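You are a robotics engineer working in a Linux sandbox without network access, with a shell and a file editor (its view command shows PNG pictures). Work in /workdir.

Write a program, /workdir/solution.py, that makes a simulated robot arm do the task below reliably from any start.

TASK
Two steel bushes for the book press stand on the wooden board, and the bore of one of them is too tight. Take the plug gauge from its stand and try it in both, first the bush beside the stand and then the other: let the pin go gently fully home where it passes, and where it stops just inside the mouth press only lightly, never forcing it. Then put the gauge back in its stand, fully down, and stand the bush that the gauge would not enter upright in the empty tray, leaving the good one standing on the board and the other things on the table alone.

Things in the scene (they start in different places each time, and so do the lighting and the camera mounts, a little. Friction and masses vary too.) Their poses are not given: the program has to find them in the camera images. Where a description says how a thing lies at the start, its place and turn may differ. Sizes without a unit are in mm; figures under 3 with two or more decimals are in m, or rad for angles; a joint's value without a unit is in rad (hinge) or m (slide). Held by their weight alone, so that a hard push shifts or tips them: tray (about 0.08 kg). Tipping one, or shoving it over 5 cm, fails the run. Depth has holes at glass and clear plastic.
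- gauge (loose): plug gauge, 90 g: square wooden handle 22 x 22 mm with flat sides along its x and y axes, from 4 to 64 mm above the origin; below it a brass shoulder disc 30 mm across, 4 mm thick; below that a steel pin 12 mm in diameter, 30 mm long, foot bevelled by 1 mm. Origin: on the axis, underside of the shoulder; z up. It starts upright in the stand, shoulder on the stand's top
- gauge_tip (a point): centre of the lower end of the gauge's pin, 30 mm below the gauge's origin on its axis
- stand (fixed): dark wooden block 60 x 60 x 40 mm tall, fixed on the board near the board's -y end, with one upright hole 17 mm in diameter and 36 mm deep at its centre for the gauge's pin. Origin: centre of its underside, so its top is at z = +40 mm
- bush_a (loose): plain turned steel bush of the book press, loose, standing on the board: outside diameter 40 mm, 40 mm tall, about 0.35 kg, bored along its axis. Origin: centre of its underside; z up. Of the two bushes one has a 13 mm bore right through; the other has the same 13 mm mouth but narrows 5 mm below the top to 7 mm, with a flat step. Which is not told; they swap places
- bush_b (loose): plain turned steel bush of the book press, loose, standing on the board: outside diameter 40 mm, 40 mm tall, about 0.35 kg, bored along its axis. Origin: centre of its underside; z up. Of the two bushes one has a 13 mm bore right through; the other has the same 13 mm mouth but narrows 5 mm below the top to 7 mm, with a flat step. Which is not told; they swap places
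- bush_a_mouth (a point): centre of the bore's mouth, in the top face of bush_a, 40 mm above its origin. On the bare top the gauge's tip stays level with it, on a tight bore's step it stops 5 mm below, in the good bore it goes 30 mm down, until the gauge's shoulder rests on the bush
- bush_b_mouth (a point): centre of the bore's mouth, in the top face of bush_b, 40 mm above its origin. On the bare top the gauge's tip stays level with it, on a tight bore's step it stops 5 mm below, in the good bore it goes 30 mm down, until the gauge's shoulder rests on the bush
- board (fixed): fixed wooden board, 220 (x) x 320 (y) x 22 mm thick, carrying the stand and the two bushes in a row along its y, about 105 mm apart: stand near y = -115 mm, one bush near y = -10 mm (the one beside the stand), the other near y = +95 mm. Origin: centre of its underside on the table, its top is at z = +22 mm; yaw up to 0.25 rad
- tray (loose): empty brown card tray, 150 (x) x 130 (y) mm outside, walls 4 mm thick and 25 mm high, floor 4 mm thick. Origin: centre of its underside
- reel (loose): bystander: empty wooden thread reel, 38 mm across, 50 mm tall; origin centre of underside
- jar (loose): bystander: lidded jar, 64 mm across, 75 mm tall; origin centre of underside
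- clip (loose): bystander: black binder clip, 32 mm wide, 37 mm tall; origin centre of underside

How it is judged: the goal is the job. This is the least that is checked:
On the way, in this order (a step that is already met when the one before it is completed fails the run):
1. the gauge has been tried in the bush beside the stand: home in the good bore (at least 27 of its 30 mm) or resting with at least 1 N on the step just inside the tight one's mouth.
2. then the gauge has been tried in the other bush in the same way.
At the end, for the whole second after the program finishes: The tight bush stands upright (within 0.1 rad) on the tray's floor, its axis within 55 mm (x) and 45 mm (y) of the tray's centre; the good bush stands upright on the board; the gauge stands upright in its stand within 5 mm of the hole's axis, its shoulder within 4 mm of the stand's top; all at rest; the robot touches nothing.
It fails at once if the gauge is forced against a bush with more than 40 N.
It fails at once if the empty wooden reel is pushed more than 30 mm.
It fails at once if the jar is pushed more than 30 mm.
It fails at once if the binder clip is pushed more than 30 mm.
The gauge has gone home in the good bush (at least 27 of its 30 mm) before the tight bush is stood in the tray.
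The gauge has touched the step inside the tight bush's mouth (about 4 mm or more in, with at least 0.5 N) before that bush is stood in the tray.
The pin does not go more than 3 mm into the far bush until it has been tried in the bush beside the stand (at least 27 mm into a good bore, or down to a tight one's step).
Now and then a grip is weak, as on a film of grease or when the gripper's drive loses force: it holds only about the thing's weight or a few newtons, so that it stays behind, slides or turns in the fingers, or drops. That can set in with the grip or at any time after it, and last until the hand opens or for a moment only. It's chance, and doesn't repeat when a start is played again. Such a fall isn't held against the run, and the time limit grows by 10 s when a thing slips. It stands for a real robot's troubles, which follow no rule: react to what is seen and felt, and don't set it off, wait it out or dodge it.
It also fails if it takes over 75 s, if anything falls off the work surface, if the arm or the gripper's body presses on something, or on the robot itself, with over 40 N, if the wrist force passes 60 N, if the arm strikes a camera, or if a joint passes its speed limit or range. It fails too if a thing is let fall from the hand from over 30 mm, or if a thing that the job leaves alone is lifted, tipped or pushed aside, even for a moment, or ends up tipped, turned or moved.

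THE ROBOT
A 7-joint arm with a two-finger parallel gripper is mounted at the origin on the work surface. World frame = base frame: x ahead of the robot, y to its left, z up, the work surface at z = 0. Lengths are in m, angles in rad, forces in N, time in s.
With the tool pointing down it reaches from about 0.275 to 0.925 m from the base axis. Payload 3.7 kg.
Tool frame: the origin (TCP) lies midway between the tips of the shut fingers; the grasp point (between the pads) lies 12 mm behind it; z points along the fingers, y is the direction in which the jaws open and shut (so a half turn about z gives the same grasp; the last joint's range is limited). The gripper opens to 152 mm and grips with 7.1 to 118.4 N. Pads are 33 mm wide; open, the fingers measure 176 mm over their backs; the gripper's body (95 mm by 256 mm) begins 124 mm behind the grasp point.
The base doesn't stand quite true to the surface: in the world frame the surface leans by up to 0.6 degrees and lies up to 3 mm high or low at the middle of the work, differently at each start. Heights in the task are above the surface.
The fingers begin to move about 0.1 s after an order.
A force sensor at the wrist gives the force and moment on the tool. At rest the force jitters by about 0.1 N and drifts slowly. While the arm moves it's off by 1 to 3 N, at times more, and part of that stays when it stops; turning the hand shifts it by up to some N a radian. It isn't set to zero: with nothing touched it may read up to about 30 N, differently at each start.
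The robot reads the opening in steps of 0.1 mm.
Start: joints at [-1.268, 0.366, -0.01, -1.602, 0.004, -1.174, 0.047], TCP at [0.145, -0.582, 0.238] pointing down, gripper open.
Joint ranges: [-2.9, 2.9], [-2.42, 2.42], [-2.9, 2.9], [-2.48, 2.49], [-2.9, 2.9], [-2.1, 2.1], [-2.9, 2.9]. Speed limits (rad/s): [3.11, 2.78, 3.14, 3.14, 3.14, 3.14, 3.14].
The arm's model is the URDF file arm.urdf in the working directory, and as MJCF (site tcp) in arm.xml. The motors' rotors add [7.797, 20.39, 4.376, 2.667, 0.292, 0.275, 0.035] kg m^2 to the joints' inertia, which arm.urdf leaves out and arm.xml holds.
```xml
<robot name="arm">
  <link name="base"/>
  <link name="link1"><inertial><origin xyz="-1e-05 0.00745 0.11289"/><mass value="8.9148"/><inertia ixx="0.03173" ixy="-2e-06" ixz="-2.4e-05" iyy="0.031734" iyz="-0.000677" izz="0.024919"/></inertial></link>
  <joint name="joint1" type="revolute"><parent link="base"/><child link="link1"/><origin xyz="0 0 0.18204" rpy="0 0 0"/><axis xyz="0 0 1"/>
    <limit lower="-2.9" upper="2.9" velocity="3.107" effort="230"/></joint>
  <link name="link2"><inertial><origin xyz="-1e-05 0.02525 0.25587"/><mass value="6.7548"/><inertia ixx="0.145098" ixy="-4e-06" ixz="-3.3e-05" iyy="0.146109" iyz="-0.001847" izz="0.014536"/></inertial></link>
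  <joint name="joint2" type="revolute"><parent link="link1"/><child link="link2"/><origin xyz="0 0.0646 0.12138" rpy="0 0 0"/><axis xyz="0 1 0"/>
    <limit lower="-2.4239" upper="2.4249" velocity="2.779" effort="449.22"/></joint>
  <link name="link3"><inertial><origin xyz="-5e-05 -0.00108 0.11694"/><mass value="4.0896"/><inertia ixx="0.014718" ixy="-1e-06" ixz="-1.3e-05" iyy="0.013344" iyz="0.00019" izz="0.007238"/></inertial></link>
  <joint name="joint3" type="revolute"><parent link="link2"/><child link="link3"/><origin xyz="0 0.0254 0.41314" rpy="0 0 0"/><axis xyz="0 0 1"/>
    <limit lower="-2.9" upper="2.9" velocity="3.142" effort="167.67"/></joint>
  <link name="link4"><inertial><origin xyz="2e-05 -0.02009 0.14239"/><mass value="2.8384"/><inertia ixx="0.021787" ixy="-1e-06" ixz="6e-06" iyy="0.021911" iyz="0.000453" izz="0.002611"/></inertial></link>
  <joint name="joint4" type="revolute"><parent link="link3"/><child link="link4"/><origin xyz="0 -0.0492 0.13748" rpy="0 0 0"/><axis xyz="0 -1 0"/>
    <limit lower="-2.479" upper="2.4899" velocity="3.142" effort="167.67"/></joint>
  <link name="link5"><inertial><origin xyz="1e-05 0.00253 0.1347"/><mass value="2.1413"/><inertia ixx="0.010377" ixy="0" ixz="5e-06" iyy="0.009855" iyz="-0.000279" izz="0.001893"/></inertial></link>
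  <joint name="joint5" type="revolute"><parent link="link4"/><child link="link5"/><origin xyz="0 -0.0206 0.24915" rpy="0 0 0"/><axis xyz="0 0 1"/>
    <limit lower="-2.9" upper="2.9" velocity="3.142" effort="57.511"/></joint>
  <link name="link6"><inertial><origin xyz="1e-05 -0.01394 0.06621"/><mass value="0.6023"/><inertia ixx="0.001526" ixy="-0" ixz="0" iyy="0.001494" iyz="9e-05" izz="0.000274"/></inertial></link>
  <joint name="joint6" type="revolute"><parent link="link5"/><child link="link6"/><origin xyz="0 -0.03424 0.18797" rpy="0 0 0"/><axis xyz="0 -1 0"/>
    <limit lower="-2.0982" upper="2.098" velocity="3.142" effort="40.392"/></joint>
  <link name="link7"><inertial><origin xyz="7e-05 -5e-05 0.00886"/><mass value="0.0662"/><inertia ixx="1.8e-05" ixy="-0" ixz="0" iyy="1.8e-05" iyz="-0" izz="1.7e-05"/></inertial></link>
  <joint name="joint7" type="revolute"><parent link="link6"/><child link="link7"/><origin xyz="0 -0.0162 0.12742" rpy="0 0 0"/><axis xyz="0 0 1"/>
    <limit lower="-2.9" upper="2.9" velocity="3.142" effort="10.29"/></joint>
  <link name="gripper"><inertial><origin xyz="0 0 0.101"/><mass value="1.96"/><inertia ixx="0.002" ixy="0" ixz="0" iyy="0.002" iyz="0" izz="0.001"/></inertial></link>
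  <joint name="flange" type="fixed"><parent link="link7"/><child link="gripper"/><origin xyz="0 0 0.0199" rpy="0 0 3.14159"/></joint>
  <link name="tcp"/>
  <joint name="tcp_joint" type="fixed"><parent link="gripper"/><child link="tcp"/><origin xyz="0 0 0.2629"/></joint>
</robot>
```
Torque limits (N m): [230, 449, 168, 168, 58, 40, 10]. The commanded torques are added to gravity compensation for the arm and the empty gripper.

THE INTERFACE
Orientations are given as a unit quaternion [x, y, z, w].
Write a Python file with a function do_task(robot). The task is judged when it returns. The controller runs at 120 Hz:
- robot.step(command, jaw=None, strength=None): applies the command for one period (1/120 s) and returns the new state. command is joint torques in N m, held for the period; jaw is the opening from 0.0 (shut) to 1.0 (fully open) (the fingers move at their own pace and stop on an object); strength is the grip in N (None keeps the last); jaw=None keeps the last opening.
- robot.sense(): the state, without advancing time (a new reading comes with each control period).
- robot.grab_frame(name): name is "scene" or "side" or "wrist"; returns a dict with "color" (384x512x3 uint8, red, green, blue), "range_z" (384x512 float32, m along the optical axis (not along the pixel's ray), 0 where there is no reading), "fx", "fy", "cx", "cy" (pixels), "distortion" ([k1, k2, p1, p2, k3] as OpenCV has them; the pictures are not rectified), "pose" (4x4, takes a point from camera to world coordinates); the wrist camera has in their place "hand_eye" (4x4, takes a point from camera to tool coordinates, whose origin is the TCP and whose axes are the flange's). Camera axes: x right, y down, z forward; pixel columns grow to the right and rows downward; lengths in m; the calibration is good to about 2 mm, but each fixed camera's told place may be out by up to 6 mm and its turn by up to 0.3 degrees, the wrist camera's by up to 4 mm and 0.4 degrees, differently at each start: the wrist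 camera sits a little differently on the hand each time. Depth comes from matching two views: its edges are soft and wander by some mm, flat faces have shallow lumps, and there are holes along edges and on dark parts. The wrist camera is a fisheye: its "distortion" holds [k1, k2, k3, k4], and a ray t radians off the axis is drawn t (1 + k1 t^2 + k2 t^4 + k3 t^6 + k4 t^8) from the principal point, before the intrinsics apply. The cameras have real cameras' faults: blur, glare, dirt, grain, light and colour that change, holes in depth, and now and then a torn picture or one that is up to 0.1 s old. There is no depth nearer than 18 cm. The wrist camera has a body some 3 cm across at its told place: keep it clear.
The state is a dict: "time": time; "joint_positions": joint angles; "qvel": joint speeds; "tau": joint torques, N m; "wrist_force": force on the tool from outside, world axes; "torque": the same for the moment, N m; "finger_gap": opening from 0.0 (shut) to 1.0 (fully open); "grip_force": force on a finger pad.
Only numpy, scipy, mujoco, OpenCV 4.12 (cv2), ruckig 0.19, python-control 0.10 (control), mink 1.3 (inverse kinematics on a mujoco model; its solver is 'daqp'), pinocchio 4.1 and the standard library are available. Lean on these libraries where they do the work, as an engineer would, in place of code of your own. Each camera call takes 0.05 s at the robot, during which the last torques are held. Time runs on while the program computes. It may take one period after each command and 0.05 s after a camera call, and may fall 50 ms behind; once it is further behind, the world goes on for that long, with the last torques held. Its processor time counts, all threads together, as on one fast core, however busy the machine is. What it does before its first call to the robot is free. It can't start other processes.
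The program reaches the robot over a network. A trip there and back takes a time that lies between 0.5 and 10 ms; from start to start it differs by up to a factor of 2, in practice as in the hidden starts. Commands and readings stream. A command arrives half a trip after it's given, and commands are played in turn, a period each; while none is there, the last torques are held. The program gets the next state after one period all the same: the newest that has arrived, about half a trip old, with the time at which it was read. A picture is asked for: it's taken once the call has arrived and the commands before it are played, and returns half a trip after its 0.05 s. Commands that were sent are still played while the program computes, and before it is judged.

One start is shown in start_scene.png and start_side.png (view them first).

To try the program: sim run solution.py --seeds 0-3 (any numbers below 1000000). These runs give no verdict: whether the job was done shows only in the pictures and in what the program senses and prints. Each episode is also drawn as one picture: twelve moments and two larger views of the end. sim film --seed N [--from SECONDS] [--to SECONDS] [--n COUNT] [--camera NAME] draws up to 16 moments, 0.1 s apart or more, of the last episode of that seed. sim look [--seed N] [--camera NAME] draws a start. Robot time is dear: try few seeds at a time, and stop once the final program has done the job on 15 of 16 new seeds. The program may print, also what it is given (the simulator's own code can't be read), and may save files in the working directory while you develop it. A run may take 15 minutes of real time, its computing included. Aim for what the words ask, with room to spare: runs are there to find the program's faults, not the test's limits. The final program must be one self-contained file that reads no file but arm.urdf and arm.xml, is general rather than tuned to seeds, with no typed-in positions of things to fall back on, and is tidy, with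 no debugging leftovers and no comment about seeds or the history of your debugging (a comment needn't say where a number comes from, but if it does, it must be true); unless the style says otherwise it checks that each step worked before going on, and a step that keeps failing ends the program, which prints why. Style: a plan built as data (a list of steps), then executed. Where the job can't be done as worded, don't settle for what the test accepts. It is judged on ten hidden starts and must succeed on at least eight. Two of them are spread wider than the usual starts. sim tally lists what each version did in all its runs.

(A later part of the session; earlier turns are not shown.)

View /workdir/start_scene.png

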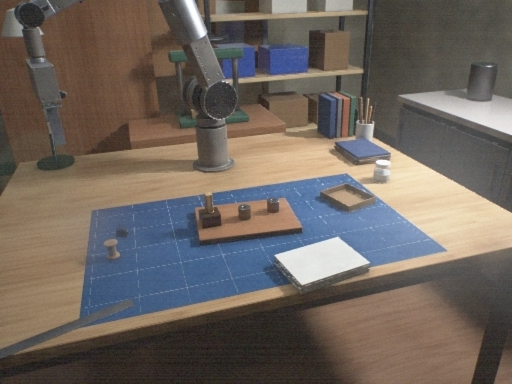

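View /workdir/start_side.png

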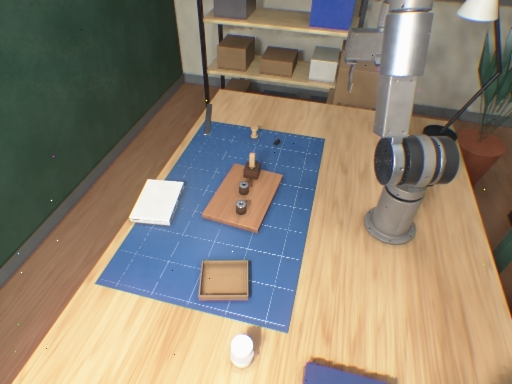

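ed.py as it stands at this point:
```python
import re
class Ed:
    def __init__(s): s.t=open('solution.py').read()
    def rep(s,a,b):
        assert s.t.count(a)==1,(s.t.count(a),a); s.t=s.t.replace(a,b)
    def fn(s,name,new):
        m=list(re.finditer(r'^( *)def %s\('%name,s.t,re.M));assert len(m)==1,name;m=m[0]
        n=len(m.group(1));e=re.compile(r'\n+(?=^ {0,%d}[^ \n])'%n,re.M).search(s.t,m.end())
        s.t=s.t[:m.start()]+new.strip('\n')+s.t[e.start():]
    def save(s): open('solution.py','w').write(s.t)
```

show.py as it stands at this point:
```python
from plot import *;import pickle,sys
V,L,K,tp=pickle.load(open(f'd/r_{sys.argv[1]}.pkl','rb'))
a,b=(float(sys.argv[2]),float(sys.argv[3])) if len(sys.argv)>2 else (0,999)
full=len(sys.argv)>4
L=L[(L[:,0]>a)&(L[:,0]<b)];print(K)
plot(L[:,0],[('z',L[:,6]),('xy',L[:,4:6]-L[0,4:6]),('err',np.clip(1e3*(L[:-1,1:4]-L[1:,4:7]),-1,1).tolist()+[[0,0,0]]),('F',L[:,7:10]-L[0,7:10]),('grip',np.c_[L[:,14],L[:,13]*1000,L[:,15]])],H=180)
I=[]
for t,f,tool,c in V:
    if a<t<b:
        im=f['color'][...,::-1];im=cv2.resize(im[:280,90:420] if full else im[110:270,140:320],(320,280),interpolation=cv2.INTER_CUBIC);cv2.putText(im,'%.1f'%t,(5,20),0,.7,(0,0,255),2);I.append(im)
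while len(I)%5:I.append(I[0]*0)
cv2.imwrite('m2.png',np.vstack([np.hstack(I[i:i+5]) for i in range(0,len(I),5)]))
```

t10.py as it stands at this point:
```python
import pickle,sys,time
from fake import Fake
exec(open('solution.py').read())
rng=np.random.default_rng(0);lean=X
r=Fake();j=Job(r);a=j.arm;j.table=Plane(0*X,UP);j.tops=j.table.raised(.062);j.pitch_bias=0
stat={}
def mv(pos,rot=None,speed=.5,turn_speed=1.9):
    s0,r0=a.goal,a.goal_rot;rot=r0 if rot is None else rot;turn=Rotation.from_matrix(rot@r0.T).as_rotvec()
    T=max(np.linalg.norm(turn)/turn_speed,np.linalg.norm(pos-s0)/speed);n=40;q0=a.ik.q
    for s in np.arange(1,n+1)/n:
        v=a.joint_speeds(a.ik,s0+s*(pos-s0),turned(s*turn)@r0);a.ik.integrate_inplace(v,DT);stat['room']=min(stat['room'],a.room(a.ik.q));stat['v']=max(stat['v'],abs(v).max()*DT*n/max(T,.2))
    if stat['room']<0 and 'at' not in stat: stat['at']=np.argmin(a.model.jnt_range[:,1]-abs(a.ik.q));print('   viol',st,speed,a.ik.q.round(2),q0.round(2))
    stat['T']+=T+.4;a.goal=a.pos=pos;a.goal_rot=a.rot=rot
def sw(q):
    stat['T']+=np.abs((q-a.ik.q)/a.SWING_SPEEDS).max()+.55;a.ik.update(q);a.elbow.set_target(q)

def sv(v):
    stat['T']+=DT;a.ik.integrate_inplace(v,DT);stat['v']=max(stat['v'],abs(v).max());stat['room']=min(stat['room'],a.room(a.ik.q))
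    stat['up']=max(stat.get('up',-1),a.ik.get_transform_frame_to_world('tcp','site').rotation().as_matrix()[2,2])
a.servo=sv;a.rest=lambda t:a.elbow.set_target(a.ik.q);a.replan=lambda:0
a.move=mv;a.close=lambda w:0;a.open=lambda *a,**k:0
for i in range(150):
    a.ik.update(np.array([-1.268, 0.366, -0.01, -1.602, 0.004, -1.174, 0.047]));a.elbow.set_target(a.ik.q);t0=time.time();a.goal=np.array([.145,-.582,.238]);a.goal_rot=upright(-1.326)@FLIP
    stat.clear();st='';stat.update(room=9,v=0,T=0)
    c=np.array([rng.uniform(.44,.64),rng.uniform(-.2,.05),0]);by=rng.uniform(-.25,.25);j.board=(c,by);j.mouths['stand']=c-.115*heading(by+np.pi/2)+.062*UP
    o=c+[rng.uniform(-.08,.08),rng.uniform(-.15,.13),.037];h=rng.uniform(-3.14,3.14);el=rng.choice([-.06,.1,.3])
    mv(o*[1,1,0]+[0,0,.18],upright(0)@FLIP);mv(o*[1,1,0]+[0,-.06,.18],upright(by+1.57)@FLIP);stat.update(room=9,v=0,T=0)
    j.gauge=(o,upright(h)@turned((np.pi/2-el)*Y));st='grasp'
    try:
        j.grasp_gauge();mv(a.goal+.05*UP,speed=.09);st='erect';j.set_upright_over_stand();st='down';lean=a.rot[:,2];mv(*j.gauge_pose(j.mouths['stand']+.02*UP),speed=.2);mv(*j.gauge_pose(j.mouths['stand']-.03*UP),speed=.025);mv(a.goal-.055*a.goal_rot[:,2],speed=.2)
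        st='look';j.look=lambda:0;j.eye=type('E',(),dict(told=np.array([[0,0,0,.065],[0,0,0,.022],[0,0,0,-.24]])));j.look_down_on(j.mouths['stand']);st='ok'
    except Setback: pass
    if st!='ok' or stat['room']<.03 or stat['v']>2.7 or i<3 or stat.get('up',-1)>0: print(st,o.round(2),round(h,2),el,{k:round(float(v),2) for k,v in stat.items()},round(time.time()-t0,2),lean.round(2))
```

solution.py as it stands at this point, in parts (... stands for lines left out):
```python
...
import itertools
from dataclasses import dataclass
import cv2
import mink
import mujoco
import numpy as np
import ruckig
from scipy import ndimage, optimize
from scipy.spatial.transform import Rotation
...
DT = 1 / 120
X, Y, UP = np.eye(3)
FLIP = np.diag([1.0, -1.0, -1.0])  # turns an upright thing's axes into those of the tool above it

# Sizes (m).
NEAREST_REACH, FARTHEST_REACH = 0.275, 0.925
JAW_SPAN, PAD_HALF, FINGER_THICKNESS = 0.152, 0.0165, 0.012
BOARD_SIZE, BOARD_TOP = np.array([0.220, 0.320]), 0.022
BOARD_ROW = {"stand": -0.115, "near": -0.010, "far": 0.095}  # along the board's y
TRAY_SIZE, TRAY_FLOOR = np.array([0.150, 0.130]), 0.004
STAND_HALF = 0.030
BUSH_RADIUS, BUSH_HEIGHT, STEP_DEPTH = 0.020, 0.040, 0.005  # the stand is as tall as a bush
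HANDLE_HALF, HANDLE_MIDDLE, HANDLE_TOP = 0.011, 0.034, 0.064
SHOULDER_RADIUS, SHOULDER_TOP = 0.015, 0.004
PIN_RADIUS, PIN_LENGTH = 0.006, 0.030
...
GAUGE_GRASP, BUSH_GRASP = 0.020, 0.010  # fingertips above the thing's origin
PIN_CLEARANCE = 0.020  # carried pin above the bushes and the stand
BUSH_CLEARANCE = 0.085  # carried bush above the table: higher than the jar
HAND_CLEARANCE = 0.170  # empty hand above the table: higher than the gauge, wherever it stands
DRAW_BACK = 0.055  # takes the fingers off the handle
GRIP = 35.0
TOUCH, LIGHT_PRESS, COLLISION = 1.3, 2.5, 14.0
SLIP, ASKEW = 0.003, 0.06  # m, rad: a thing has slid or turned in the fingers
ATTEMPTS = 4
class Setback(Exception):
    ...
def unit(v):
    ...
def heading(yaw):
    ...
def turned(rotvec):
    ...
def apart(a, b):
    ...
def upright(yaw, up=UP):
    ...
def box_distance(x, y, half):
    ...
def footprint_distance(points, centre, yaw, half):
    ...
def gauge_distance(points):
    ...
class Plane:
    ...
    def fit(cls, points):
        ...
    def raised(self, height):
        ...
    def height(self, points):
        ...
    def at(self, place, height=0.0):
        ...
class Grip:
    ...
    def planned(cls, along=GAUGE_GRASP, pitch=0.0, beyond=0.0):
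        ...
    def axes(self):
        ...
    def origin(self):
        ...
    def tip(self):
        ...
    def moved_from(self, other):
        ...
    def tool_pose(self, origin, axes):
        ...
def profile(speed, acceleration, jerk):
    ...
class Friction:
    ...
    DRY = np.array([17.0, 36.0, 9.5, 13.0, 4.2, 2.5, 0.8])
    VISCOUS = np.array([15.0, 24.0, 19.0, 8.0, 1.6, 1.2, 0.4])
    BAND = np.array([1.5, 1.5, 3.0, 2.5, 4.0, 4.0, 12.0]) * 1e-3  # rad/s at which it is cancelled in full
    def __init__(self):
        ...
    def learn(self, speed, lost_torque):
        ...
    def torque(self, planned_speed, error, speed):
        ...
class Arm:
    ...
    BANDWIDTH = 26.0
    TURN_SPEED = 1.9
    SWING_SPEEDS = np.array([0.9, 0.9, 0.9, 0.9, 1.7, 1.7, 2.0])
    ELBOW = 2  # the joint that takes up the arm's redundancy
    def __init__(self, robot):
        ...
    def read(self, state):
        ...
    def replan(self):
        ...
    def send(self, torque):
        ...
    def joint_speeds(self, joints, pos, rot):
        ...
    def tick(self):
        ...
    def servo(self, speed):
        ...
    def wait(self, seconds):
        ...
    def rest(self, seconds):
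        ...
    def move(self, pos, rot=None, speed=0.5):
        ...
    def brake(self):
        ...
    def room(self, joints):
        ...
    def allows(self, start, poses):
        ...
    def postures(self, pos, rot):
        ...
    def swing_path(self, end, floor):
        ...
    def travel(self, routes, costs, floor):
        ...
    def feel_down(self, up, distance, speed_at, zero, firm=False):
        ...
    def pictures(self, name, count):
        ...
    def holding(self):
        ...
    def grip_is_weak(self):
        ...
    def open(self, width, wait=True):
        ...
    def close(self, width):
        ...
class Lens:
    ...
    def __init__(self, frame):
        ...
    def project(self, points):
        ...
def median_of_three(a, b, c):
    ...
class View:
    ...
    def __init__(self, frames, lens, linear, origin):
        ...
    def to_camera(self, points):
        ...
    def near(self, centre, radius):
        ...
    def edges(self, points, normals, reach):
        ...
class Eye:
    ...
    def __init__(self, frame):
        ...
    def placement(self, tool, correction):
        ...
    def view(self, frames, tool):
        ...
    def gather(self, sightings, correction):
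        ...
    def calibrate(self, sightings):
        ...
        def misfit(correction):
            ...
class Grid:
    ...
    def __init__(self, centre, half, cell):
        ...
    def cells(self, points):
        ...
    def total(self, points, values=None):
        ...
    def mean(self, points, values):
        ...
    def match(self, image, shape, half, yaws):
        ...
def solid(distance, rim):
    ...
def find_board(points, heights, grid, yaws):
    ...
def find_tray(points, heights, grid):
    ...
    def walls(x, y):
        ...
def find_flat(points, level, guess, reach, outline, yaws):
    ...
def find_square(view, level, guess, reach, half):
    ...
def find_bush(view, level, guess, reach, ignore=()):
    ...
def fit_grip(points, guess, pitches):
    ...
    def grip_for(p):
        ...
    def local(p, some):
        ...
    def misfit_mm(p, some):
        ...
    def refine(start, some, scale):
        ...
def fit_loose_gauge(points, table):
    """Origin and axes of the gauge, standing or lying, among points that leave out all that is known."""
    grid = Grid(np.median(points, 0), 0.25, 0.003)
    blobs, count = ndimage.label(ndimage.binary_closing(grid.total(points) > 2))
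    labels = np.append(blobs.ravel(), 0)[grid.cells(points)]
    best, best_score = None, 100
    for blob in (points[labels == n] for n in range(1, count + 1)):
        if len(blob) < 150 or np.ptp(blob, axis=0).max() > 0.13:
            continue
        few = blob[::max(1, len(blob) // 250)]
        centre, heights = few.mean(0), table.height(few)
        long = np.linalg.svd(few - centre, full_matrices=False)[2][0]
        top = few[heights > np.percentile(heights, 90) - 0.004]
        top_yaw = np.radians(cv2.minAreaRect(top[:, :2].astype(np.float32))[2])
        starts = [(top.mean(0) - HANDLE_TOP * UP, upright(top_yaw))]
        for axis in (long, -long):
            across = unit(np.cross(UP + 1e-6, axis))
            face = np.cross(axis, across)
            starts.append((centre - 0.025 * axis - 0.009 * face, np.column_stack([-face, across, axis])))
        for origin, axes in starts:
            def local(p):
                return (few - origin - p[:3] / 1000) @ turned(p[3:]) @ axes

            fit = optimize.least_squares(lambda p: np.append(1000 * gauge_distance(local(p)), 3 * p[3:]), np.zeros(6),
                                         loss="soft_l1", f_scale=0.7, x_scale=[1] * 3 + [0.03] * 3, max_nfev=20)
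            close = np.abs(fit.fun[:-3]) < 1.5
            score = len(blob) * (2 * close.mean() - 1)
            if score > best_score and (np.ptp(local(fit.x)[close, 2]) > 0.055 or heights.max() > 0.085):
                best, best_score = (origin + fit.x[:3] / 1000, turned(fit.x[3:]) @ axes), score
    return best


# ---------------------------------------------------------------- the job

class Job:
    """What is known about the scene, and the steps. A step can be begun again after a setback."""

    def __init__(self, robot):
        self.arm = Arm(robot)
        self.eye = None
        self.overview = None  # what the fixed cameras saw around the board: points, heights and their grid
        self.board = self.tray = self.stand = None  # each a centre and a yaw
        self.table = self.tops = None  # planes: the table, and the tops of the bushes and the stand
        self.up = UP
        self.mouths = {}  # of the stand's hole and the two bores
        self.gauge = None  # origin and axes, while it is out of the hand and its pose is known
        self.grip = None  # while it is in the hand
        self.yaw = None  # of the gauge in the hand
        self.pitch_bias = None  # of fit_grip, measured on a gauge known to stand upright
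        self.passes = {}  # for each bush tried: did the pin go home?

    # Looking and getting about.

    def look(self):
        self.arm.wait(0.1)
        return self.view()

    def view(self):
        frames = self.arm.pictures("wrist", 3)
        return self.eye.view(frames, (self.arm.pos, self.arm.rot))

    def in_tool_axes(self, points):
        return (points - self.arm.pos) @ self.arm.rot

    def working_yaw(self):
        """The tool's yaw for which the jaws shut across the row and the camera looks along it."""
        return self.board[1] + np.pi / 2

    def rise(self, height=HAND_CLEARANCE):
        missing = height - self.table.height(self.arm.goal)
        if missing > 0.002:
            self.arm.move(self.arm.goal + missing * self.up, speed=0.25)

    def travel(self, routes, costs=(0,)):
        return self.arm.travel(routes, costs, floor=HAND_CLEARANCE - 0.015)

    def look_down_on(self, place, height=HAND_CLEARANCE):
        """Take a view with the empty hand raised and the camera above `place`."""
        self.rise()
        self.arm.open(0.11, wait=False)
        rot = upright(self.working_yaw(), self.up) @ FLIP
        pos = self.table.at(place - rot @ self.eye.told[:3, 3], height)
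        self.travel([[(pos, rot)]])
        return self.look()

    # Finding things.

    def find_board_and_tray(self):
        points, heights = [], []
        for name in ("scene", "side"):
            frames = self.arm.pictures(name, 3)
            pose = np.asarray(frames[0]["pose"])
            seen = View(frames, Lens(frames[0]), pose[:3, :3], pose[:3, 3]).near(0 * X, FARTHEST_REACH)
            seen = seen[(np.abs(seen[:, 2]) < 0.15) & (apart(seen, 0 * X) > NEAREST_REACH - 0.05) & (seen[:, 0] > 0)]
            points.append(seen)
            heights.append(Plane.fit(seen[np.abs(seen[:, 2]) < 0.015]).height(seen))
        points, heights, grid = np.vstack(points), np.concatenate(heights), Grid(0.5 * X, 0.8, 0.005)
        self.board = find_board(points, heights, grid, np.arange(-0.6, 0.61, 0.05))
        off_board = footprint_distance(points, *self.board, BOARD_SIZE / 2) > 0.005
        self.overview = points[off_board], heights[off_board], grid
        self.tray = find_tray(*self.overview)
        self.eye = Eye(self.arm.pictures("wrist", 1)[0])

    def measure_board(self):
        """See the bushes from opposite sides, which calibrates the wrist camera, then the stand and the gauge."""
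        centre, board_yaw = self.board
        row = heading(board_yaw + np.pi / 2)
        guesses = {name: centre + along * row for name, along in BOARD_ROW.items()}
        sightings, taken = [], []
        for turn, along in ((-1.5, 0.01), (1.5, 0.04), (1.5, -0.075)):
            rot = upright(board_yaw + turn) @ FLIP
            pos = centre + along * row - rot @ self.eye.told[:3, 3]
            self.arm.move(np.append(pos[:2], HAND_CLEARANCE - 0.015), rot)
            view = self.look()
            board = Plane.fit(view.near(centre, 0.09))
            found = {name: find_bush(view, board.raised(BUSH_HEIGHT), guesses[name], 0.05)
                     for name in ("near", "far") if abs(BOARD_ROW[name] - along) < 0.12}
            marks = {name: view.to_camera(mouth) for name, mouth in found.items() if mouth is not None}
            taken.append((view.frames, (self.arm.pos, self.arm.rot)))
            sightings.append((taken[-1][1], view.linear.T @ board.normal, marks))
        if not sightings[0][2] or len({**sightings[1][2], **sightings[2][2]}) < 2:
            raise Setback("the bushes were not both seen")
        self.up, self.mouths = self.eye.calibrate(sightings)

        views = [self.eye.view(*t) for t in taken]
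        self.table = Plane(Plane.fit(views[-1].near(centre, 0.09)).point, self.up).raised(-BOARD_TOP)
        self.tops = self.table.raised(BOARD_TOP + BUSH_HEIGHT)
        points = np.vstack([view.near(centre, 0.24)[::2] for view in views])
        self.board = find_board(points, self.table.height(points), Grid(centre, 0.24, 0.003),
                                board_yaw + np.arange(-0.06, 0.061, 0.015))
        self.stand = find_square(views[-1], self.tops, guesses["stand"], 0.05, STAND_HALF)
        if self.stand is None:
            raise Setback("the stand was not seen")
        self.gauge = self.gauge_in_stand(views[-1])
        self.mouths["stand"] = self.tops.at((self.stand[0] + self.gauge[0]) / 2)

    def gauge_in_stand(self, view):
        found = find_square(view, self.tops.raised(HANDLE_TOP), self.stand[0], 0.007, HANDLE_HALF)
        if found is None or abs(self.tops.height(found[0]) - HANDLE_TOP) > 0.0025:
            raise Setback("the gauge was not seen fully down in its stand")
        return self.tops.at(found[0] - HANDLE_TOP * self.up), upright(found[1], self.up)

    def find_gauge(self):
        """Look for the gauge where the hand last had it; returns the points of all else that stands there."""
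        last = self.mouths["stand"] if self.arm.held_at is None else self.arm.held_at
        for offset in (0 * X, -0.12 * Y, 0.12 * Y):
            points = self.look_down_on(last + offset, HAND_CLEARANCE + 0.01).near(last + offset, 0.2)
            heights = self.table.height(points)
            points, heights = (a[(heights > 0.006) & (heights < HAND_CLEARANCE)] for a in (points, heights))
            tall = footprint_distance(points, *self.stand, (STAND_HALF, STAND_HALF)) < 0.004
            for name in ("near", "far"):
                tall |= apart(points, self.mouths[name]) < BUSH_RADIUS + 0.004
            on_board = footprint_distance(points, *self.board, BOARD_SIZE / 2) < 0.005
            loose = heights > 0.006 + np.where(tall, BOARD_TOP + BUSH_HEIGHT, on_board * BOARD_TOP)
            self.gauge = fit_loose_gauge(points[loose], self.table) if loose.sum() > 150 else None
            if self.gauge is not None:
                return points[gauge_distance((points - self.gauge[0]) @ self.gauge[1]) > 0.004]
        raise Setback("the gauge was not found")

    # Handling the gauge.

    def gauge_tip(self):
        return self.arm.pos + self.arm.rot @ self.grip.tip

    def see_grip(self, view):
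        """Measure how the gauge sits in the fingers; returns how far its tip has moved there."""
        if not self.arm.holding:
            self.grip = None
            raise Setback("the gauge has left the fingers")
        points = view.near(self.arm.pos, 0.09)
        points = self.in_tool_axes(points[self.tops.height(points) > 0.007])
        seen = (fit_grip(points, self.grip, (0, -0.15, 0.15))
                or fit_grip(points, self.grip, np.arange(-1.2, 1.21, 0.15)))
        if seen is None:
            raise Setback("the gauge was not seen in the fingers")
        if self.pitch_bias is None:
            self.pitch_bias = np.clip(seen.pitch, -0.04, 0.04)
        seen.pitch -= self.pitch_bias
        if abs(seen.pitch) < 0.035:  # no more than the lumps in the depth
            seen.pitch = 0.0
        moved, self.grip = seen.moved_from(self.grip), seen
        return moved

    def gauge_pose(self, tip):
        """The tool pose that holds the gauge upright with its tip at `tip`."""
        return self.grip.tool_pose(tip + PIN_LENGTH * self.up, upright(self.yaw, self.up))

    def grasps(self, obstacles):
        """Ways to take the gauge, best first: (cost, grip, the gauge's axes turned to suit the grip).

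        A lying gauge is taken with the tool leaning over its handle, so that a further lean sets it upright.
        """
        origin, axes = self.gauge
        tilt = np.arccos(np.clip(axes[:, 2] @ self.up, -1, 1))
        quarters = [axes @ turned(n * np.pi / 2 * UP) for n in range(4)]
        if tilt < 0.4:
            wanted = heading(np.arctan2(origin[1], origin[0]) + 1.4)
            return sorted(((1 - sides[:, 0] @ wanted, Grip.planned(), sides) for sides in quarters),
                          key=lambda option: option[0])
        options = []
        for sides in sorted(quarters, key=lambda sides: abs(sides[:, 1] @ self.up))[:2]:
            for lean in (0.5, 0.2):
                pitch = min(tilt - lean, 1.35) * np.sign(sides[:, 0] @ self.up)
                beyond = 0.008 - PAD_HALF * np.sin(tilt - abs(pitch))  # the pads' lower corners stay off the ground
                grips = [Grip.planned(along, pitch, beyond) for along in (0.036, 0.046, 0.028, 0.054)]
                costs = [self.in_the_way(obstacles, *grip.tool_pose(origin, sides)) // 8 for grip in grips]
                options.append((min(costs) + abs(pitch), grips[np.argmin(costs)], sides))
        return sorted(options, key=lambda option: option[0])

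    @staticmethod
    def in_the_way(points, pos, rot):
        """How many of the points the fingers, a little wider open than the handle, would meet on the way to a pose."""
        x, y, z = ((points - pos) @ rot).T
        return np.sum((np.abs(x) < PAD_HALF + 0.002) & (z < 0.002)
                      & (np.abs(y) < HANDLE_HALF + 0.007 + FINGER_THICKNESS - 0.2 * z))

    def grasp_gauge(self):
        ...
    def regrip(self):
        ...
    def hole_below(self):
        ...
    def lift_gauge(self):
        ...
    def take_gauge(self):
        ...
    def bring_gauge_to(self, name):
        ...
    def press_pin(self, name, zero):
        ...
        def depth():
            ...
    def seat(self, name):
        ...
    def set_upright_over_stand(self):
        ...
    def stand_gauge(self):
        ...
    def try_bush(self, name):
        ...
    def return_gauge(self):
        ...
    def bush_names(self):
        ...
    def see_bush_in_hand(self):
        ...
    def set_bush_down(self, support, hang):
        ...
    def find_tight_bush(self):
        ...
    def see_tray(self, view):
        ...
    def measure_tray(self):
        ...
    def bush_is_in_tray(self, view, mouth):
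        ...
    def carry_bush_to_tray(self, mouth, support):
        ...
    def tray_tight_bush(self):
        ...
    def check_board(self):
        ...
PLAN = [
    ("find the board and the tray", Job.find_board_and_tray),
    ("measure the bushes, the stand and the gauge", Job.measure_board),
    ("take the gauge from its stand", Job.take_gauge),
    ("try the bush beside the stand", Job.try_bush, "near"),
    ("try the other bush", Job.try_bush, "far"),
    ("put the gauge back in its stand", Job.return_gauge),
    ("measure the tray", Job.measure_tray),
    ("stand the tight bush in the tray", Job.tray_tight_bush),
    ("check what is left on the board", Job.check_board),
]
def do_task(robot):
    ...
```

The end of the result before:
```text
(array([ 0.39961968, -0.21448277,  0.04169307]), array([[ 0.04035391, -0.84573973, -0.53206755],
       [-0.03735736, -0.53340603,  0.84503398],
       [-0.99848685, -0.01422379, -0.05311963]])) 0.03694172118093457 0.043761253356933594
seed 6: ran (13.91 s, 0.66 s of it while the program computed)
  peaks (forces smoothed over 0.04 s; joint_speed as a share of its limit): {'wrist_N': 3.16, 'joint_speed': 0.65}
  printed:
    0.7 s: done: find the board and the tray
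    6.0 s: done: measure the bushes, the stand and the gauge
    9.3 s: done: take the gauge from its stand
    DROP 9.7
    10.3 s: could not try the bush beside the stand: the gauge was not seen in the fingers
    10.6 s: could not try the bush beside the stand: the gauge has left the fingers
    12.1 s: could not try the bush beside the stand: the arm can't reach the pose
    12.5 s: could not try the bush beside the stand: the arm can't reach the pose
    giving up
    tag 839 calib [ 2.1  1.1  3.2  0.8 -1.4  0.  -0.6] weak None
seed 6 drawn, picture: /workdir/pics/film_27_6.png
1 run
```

```bash
cd /workdir; python - <<'E'
from ed import *
e=Ed()
t=e.t;a=t.index('            for lean in (0.5, 0.2):');b=t.index('        return sorted(options, key=lambda option: option[0])')
e.t=t[:a]+'''            for lean in (0.5, 0.3, 0.1):
                pitch = min(tilt - lean, 1.53) * np.sign(sides[:, 0] @ self.up)
                beyond = 0.008 - PAD_HALF * np.sin(tilt - abs(pitch))  # the pads' lower corners stay off the ground
                grips = [Grip.planned(along, pitch, beyond) for along in (0.036, 0.044, 0.028, 0.052)]
                grips = [grip for grip in grips if self.hand_above_shoulder(grip) > 0.008]
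                costs = [self.in_the_way(obstacles, *grip.tool_pose(origin, sides)) // 8 for grip in grips]
                if grips:
                    options.append((min(costs) + abs(pitch), grips[np.argmin(costs)], sides))
        if not options:
            raise Setback("the gauge lies so that it can't be set upright")
'''+t[b:]
e.rep('''    @staticmethod
    def in_the_way''','''    def hand_above_shoulder(self, grip):
        """How far the gripper's body and the camera stay above the shoulder of the gauge held upright."""
        camera = self.eye.told[:3, 3] + 0.02 * X
        corners = np.array([camera, BODY_CORNER, BODY_CORNER * [-1, 1, 1]])
        return ((corners - grip.origin) @ grip.axes[:, 2]).min()

    @staticmethod
    def in_the_way''')
e.rep('BOARD_SIZE, BOARD_TOP =',"BODY_CORNER = np.array([0.0475, 0.0, -0.136])  # of the gripper's body, in tool axes\nBOARD_SIZE, BOARD_TOP =")
e.save()
t=open('t10.py').read()
t=t.replace("rng=np","EYE=type('E',(),dict(told=np.array([[0,0,0,.065],[0,0,0,.022],[0,0,0,-.24]])))\nrng=np").replace("j.pitch_bias=0","j.pitch_bias=0;j.eye=EYE").replace("rng.choice([-.06,.1,.3])","rng.choice([-.06,-.06,-.06,.3,-.4])")
open('t10.py','w').write(t)
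E
python t10.py; (cat solution.py dbg.py hook1.py; echo "WHEN=lambda j:'stand' in j.mouths and apart(j.arm.pos,j.mouths['stand'])>.042") > dev.py; sim run dev.py --seeds 6
```

```text
ok [ 0.49 -0.05  0.04] 2.59 -0.06 {'room': 0.21, 'v': 1.82, 'T': 13.24, 'up': -0.04} 0.1 [ 0.09 -0.05 -0.99]
ok [ 0.64 -0.21  0.04] 2.24 0.3 {'room': 0.4, 'v': 1.9, 'T': 11.29, 'up': -0.39} 0.09 [ 0.06 -0.08 -1.  ]
ok [ 0.5  -0.02  0.04] -1.26 -0.06 {'room': 0.33, 'v': 2.0, 'T': 14.3, 'up': -0.43} 0.08 [-0.15  0.46 -0.88]
grasp [0.52 0.06 0.04] 3.11 -0.4 {'room': 9.0, 'v': 0.0, 'T': 0.0} 0.02 [-0.33 -0.35 -0.88]
grasp [0.58 0.08 0.04] 2.66 -0.4 {'room': 9.0, 'v': 0.0, 'T': 0.0} 0.02 [ 0.28  0.39 -0.88]
erect [ 0.43 -0.02  0.04] 2.93 -0.06 {'room': 0.05, 'v': 2.0, 'T': 5.14, 'up': -0.99} 0.08 [ 0.09 -0.04 -1.  ]
grasp [ 0.41 -0.07  0.04] 2.58 -0.06 {'room': 9.0, 'v': 0.0, 'T': 0.0} 0.02 [ 0.01  0.48 -0.88]
grasp [ 0.44 -0.17  0.04] 2.79 -0.06 {'room': 9.0, 'v': 0.0, 'T': 0.0} 0.02 [ 0.42  0.24 -0.88]
look [ 0.4  -0.04  0.04] -2.05 -0.4 {'room': 0.35, 'v': 2.0, 'T': 12.44, 'up': -0.1} 0.09 [ 0.22  0.42 -0.88]
grasp [ 0.53 -0.11  0.04] 2.69 -0.4 {'room': 9.0, 'v': 0.0, 'T': 0.0} 0.02 [-0.04 -0.48 -0.88]
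grasp [ 0.47 -0.23  0.04] 1.92 -0.4 {'room': 9.0, 'v': 0.0, 'T': 0.0} 0.02 [-0.47 -0.08 -0.88]
grasp [0.49 0.01 0.04] 2.44 -0.4 {'room': 9.0, 'v': 0.0, 'T': 0.0} 0.02 [-0.34  0.34 -0.88]
look [0.47 0.12 0.04] -1.43 -0.4 {'room': 0.49, 'v': 2.0, 'T': 12.38, 'up': -0.1} 0.09 [-0.07  0.47 -0.88]
grasp [0.44 0.04 0.04] 2.17 -0.4 {'room': 9.0, 'v': 0.0, 'T': 0.0} 0.03 [ 0.27 -0.4  -0.88]
grasp [0.44 0.13 0.04] -2.58 -0.06 {'room': 9.0, 'v': 0.0, 'T': 0.0} 0.03 [ 0.27 -0.4  -0.88]
grasp [0.49 0.01 0.04] -3.06 -0.4 {'room': 9.0, 'v': 0.0, 'T': 0.0} 0.02 [-0.37  0.31 -0.88]
seed 6: ran (69.07 s, 0.84 s of it while the program computed)
  peaks (forces smoothed over 0.04 s; joint_speed as a share of its limit): {'wrist_N': 8.08, 'joint_speed': 0.65}
  printed:
    0.7 s: done: find the board and the tray
    6.0 s: done: measure the bushes, the stand and the gauge
    9.3 s: done: take the gauge from its stand
    DROP 9.675
    10.2 s: could not try the bush beside the stand: the gauge was not seen in the fingers
    10.6 s: could not try the bush beside the stand: the gauge has left the fingers
        t 16.1 grip [-15.55   0.    -5.99] -1.538 bias -0.002 F 35
        t 19.4 grip [-15.59   0.    -5.52] -1.499 bias -0.002 F 35
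      stand: the pin is 31.0 mm in, pressed with 3.7 N
        t 29.5 grip [  0.79   0.   -14.18] 0.000 bias -0.002 F 35
      near: the pin is 4.7 mm in, pressed with 5.2 N
    the near bush is tight
    33.2 s: done: try the bush beside the stand
      far: the pin is 29.7 mm in, pressed with 6.5 N
    the far bush is good
    39.6 s: done: try the other bush
      stand: the pin is 29.8 mm in, pressed with 6.3 N
    47.5 s: done: put the gauge back in its stand
    49.1 s: done: measure the tray
    55.0 s: could not stand the tight bush in the tray: the fingers did not hold the bush well
    66.1 s: done: stand the tight bush in the tray
    67.6 s: done: check what is left on the board
    tag 839 calib [ 2.   1.5  2.5  0.9 -1.5  0.  -1.4] weak None
seed 6 drawn, picture: /workdir/pics/film_28_6.png
1 run
```

```bash
cd /workdir; python show.py 839 50 68 >/dev/null; python -c "
import cv2,numpy as np
a=cv2.imread('m.png');b=cv2.imread('m2.png');cv2.imwrite('m.png',np.vstack([a,b[:,:1500]]))"
```

View /workdir/m.png

View /workdir/pics/film_28_6.png

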